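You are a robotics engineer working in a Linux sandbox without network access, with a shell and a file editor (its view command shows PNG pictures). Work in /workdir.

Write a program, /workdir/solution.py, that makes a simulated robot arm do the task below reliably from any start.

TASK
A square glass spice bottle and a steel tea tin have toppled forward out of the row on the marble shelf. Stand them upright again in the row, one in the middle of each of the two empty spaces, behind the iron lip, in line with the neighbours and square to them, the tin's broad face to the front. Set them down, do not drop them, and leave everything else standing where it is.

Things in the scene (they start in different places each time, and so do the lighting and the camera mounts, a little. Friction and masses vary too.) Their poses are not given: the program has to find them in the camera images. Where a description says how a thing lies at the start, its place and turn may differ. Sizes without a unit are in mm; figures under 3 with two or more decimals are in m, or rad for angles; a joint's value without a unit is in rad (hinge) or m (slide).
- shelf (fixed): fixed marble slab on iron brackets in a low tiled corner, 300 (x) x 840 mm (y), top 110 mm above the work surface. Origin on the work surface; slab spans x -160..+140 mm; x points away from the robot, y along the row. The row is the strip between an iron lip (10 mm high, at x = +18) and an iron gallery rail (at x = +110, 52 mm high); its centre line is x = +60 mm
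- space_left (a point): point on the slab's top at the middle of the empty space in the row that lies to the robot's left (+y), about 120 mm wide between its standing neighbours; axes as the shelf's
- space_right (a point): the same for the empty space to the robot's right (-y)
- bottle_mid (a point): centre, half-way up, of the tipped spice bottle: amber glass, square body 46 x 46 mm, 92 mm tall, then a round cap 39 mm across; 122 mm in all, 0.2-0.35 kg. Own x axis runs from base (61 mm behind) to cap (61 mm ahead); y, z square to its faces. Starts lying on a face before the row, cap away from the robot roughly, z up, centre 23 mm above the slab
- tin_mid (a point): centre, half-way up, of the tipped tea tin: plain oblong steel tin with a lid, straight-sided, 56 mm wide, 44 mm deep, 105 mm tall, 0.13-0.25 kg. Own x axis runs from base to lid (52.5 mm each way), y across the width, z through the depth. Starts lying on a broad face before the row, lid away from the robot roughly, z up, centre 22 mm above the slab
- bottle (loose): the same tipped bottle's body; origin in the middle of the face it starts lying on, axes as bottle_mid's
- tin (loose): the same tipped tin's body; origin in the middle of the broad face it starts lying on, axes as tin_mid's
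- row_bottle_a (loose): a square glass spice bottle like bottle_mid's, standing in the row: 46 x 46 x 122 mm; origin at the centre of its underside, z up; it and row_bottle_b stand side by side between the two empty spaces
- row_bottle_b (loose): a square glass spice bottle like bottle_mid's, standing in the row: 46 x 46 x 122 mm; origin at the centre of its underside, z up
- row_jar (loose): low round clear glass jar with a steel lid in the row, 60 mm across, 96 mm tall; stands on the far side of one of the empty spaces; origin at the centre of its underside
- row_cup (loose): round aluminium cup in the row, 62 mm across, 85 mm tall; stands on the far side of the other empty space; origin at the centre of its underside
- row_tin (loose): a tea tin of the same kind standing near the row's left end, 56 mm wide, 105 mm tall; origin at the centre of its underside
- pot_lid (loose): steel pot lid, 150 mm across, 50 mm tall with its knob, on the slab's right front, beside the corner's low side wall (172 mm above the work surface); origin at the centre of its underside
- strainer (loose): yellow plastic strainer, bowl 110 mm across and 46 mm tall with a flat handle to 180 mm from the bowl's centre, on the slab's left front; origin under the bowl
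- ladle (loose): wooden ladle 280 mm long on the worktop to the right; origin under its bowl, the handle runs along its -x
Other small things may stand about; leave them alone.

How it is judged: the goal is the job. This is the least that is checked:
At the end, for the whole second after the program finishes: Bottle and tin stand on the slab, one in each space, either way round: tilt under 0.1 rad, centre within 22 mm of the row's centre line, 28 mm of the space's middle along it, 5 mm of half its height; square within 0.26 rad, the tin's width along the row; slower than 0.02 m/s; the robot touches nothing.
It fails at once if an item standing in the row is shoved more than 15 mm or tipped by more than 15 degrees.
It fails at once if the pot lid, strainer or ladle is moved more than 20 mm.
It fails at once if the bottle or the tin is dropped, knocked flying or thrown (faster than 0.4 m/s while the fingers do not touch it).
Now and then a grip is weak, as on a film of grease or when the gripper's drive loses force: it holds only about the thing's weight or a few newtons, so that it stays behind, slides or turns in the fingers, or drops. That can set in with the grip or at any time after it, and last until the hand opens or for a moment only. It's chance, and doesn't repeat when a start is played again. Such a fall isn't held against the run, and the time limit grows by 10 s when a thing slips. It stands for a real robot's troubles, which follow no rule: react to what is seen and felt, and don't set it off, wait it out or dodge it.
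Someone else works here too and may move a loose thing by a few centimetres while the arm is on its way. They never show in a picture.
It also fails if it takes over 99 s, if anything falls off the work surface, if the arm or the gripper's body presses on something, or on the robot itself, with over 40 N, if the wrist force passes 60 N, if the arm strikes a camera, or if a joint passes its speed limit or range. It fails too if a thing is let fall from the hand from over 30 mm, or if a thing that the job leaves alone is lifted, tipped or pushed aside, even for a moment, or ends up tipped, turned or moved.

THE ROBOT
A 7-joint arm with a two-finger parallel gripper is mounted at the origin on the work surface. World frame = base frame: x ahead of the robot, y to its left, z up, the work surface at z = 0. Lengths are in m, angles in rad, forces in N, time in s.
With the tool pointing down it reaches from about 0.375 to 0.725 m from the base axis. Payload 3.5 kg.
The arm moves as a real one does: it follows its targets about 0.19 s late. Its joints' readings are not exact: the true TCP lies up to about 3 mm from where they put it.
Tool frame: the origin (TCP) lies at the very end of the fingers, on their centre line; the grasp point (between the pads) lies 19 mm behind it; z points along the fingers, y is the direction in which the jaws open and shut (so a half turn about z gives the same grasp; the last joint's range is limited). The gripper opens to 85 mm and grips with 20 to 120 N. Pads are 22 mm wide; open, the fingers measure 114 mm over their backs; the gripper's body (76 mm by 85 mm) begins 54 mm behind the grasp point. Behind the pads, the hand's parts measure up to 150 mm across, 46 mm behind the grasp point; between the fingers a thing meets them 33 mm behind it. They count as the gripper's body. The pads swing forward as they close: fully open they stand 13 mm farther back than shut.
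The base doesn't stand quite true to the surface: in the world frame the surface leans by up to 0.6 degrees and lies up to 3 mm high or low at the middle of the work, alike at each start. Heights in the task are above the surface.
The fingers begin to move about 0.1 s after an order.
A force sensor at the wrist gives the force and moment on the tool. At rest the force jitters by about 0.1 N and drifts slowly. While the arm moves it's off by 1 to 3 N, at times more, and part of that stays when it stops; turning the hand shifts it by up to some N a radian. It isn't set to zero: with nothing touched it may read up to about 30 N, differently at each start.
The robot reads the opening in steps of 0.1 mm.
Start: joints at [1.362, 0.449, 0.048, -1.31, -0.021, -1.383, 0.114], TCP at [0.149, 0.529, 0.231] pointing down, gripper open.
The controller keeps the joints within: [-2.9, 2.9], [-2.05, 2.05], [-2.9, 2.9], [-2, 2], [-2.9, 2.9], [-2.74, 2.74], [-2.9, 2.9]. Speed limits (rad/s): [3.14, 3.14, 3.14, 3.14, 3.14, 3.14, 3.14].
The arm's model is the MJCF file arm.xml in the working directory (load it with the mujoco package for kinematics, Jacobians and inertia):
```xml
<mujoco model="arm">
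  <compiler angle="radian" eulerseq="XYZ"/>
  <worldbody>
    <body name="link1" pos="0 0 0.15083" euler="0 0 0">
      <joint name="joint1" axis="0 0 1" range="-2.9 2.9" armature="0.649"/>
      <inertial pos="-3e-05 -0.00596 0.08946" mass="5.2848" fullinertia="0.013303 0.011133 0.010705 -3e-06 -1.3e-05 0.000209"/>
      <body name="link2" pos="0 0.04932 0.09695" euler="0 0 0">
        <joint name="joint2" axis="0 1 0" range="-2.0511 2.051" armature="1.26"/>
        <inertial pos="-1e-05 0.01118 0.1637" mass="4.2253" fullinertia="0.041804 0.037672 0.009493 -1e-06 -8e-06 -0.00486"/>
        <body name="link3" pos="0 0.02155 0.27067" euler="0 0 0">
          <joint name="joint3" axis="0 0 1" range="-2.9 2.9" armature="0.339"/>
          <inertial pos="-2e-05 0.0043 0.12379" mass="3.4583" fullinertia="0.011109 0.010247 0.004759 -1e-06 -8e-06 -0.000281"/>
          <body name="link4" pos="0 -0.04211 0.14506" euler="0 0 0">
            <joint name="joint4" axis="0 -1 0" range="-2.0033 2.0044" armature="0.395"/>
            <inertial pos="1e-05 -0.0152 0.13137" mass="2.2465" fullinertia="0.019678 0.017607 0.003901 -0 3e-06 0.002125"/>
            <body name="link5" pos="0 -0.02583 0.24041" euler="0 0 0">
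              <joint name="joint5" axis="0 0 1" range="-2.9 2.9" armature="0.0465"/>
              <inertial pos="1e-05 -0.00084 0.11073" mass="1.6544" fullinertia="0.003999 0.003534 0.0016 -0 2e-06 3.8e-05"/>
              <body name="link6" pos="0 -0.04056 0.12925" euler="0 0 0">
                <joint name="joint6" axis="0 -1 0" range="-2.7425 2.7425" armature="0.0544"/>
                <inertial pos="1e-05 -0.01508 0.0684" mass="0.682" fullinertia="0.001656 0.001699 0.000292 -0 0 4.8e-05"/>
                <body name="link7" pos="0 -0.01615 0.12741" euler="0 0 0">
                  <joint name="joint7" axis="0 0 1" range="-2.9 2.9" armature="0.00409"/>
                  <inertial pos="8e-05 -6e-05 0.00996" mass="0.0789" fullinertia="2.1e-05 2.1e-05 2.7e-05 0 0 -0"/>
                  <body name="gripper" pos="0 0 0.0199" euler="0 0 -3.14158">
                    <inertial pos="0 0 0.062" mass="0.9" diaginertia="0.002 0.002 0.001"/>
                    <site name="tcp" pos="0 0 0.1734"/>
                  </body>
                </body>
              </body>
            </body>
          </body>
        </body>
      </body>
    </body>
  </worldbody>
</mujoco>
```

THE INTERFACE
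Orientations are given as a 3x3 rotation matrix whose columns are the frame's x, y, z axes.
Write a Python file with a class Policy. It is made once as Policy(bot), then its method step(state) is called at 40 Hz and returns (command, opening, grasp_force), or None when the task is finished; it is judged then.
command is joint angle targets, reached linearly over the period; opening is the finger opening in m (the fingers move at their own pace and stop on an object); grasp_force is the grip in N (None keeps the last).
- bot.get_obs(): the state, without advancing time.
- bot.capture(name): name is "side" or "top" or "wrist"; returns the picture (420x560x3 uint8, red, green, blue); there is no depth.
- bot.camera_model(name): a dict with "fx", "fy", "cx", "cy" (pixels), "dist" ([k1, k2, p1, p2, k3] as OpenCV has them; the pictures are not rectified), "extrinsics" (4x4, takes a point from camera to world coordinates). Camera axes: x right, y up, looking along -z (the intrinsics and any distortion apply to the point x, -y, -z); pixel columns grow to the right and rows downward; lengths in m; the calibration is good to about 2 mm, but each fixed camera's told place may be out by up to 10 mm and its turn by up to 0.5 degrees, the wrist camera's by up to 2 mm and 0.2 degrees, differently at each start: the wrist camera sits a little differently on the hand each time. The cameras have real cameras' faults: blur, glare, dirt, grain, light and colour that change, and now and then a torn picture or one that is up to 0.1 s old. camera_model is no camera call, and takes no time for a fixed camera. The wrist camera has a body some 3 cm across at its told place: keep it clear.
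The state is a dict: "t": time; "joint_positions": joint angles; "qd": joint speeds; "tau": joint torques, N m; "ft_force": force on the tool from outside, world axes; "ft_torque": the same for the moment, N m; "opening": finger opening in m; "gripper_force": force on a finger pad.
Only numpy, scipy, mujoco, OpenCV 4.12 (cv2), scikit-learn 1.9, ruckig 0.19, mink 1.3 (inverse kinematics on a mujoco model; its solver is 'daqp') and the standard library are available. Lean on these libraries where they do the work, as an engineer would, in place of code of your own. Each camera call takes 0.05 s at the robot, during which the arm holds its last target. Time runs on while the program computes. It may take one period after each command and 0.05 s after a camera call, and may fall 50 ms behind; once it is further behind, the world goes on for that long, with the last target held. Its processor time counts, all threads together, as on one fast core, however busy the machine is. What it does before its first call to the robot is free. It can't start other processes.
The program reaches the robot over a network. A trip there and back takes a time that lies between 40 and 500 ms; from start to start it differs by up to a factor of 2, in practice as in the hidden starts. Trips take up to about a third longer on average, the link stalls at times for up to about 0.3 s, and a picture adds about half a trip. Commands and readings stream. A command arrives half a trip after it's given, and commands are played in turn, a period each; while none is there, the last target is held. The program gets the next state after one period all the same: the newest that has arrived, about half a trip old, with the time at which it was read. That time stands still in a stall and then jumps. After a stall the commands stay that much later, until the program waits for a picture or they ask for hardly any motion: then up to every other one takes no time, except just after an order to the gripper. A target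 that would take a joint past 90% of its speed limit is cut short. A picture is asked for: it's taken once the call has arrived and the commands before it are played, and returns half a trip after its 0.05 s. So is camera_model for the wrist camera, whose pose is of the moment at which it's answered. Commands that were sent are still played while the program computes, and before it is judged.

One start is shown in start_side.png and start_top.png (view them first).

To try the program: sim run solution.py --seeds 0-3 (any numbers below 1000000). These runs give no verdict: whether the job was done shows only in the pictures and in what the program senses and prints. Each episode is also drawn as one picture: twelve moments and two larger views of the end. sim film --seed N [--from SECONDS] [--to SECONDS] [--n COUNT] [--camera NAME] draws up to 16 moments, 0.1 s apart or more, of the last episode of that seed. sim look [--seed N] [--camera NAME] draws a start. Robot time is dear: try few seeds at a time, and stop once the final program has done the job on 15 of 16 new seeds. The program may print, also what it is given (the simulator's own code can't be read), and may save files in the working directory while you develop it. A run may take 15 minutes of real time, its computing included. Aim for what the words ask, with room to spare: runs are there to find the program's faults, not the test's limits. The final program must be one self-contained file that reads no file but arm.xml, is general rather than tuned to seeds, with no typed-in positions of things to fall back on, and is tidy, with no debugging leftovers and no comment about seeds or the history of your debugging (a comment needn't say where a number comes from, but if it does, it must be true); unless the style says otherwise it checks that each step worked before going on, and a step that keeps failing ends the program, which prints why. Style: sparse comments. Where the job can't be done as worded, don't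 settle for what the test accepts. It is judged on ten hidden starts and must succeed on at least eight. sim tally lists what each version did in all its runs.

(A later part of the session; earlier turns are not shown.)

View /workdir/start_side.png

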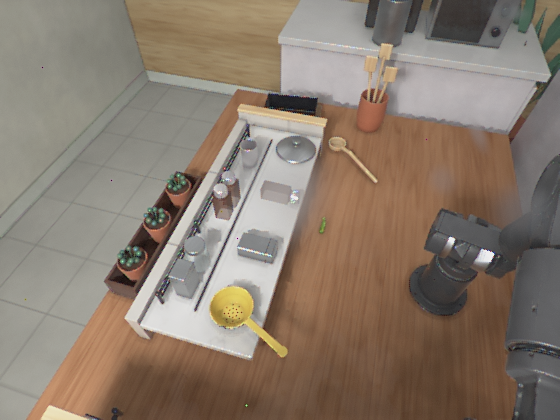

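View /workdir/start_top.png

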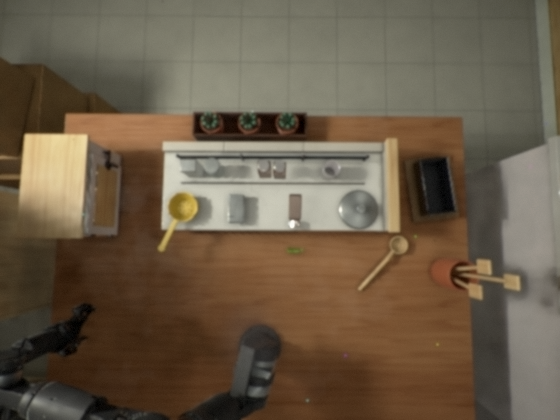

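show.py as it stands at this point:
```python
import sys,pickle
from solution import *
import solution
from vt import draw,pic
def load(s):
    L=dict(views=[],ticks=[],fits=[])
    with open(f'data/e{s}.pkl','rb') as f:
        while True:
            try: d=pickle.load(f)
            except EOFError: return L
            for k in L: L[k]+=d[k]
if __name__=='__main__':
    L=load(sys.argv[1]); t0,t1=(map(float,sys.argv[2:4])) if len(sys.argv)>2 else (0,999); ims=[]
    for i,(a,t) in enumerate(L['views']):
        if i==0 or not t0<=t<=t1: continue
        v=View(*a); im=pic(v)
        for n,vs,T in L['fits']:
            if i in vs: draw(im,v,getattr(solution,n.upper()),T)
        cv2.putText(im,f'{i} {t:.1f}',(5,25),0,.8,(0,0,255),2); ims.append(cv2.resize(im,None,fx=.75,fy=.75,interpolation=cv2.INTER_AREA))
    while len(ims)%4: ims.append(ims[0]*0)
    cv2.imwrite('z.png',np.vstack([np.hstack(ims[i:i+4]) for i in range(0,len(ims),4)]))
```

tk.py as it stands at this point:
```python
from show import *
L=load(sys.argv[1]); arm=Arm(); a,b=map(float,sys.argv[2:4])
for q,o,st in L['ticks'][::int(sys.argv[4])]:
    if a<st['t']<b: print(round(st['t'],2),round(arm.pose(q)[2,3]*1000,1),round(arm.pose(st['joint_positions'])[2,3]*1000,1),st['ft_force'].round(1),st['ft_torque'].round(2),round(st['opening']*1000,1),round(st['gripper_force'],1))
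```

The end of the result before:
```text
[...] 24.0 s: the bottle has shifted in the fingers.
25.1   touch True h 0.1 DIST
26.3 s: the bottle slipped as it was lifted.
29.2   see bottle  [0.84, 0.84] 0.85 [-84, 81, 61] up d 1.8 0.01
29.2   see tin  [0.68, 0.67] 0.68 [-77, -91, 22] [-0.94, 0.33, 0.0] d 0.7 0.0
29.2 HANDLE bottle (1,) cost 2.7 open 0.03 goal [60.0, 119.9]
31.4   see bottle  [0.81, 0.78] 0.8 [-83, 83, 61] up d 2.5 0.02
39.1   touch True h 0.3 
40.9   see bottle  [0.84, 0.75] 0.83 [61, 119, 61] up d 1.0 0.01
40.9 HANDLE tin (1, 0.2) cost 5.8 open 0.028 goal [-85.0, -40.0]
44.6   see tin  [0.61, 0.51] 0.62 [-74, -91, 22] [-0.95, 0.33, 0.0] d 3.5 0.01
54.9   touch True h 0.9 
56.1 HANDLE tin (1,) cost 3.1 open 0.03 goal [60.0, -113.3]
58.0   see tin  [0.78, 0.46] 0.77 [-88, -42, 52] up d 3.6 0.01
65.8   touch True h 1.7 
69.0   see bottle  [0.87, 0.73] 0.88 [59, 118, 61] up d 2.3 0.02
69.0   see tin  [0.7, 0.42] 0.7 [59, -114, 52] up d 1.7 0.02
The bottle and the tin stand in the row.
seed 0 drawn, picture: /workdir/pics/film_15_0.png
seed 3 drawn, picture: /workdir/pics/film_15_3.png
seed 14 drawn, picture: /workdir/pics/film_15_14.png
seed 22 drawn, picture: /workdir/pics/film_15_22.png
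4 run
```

```bash
cd /workdir; for s in 0 3 22 14; do cp data/e$s.pkl data/e$((3000+s)).pkl; done; python show.py 0 0 47; python tk.py 22 23 25.6 5
```

View /workdir/z.png

```text
23.05 232.4 216.1 [-3.1 -4.3 -8.5] [-0.46  0.2   0.03] 37.9 40.9
23.18 241.4 216.1 [-2.9 -4.6 -8.5] [-0.47  0.2   0.03] 37.9 40.9
23.29 242.0 218.3 [ -2.3  -4.5 -14.8] [-0.43  0.24  0.02] 37.8 39.5
23.43 242.0 230.3 [ -2.7  -4.8 -13. ] [-0.47  0.23  0.03] 37.8 32.5
23.55 242.0 238.0 [ -3.   -5.  -13.5] [-0.45  0.22  0.03] 37.1 39.7
23.99 242.0 241.8 [ -2.7  -4.7 -13.6] [-0.46  0.22  0.02] 35.9 40.2
24.42 242.0 242.0 [ -2.6  -4.7 -13.8] [-0.46  0.22  0.02] 35.9 40.2
24.53 239.6 242.0 [ -2.8  -4.8 -13.7] [-0.45  0.23  0.02] 35.9 40.2
24.67 237.6 242.0 [ -2.6  -4.8 -13.9] [-0.46  0.22  0.03] 35.9 40.2
24.79 235.6 242.0 [ -2.9  -4.7 -13.8] [-0.46  0.22  0.02] 35.9 40.2
24.92 233.6 241.5 [ -2.4  -4.3 -13.6] [-0.44  0.21  0.03] 35.9 40.2
25.04 231.6 240.5 [-3.5 -3.8  0.9] [-0.34  0.31  0.03] 35.9 41.8
25.16 240.4 240.2 [-5.8 -4.  14.5] [-0.34  0.7   0.04] 35.9 43.5
25.29 240.4 240.0 [-7.6 -4.4 27.9] [-0.12  1.14  0.03] 35.9 45.1
25.41 240.4 239.3 [-1.8 -6.4 -8.8] [-0.82  0.07  0.04] 40.1 0.7
25.54 240.4 239.4 [ -2.6  -4.4 -10.3] [-0.49  0.21  0.02] 50.9 0.0
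```

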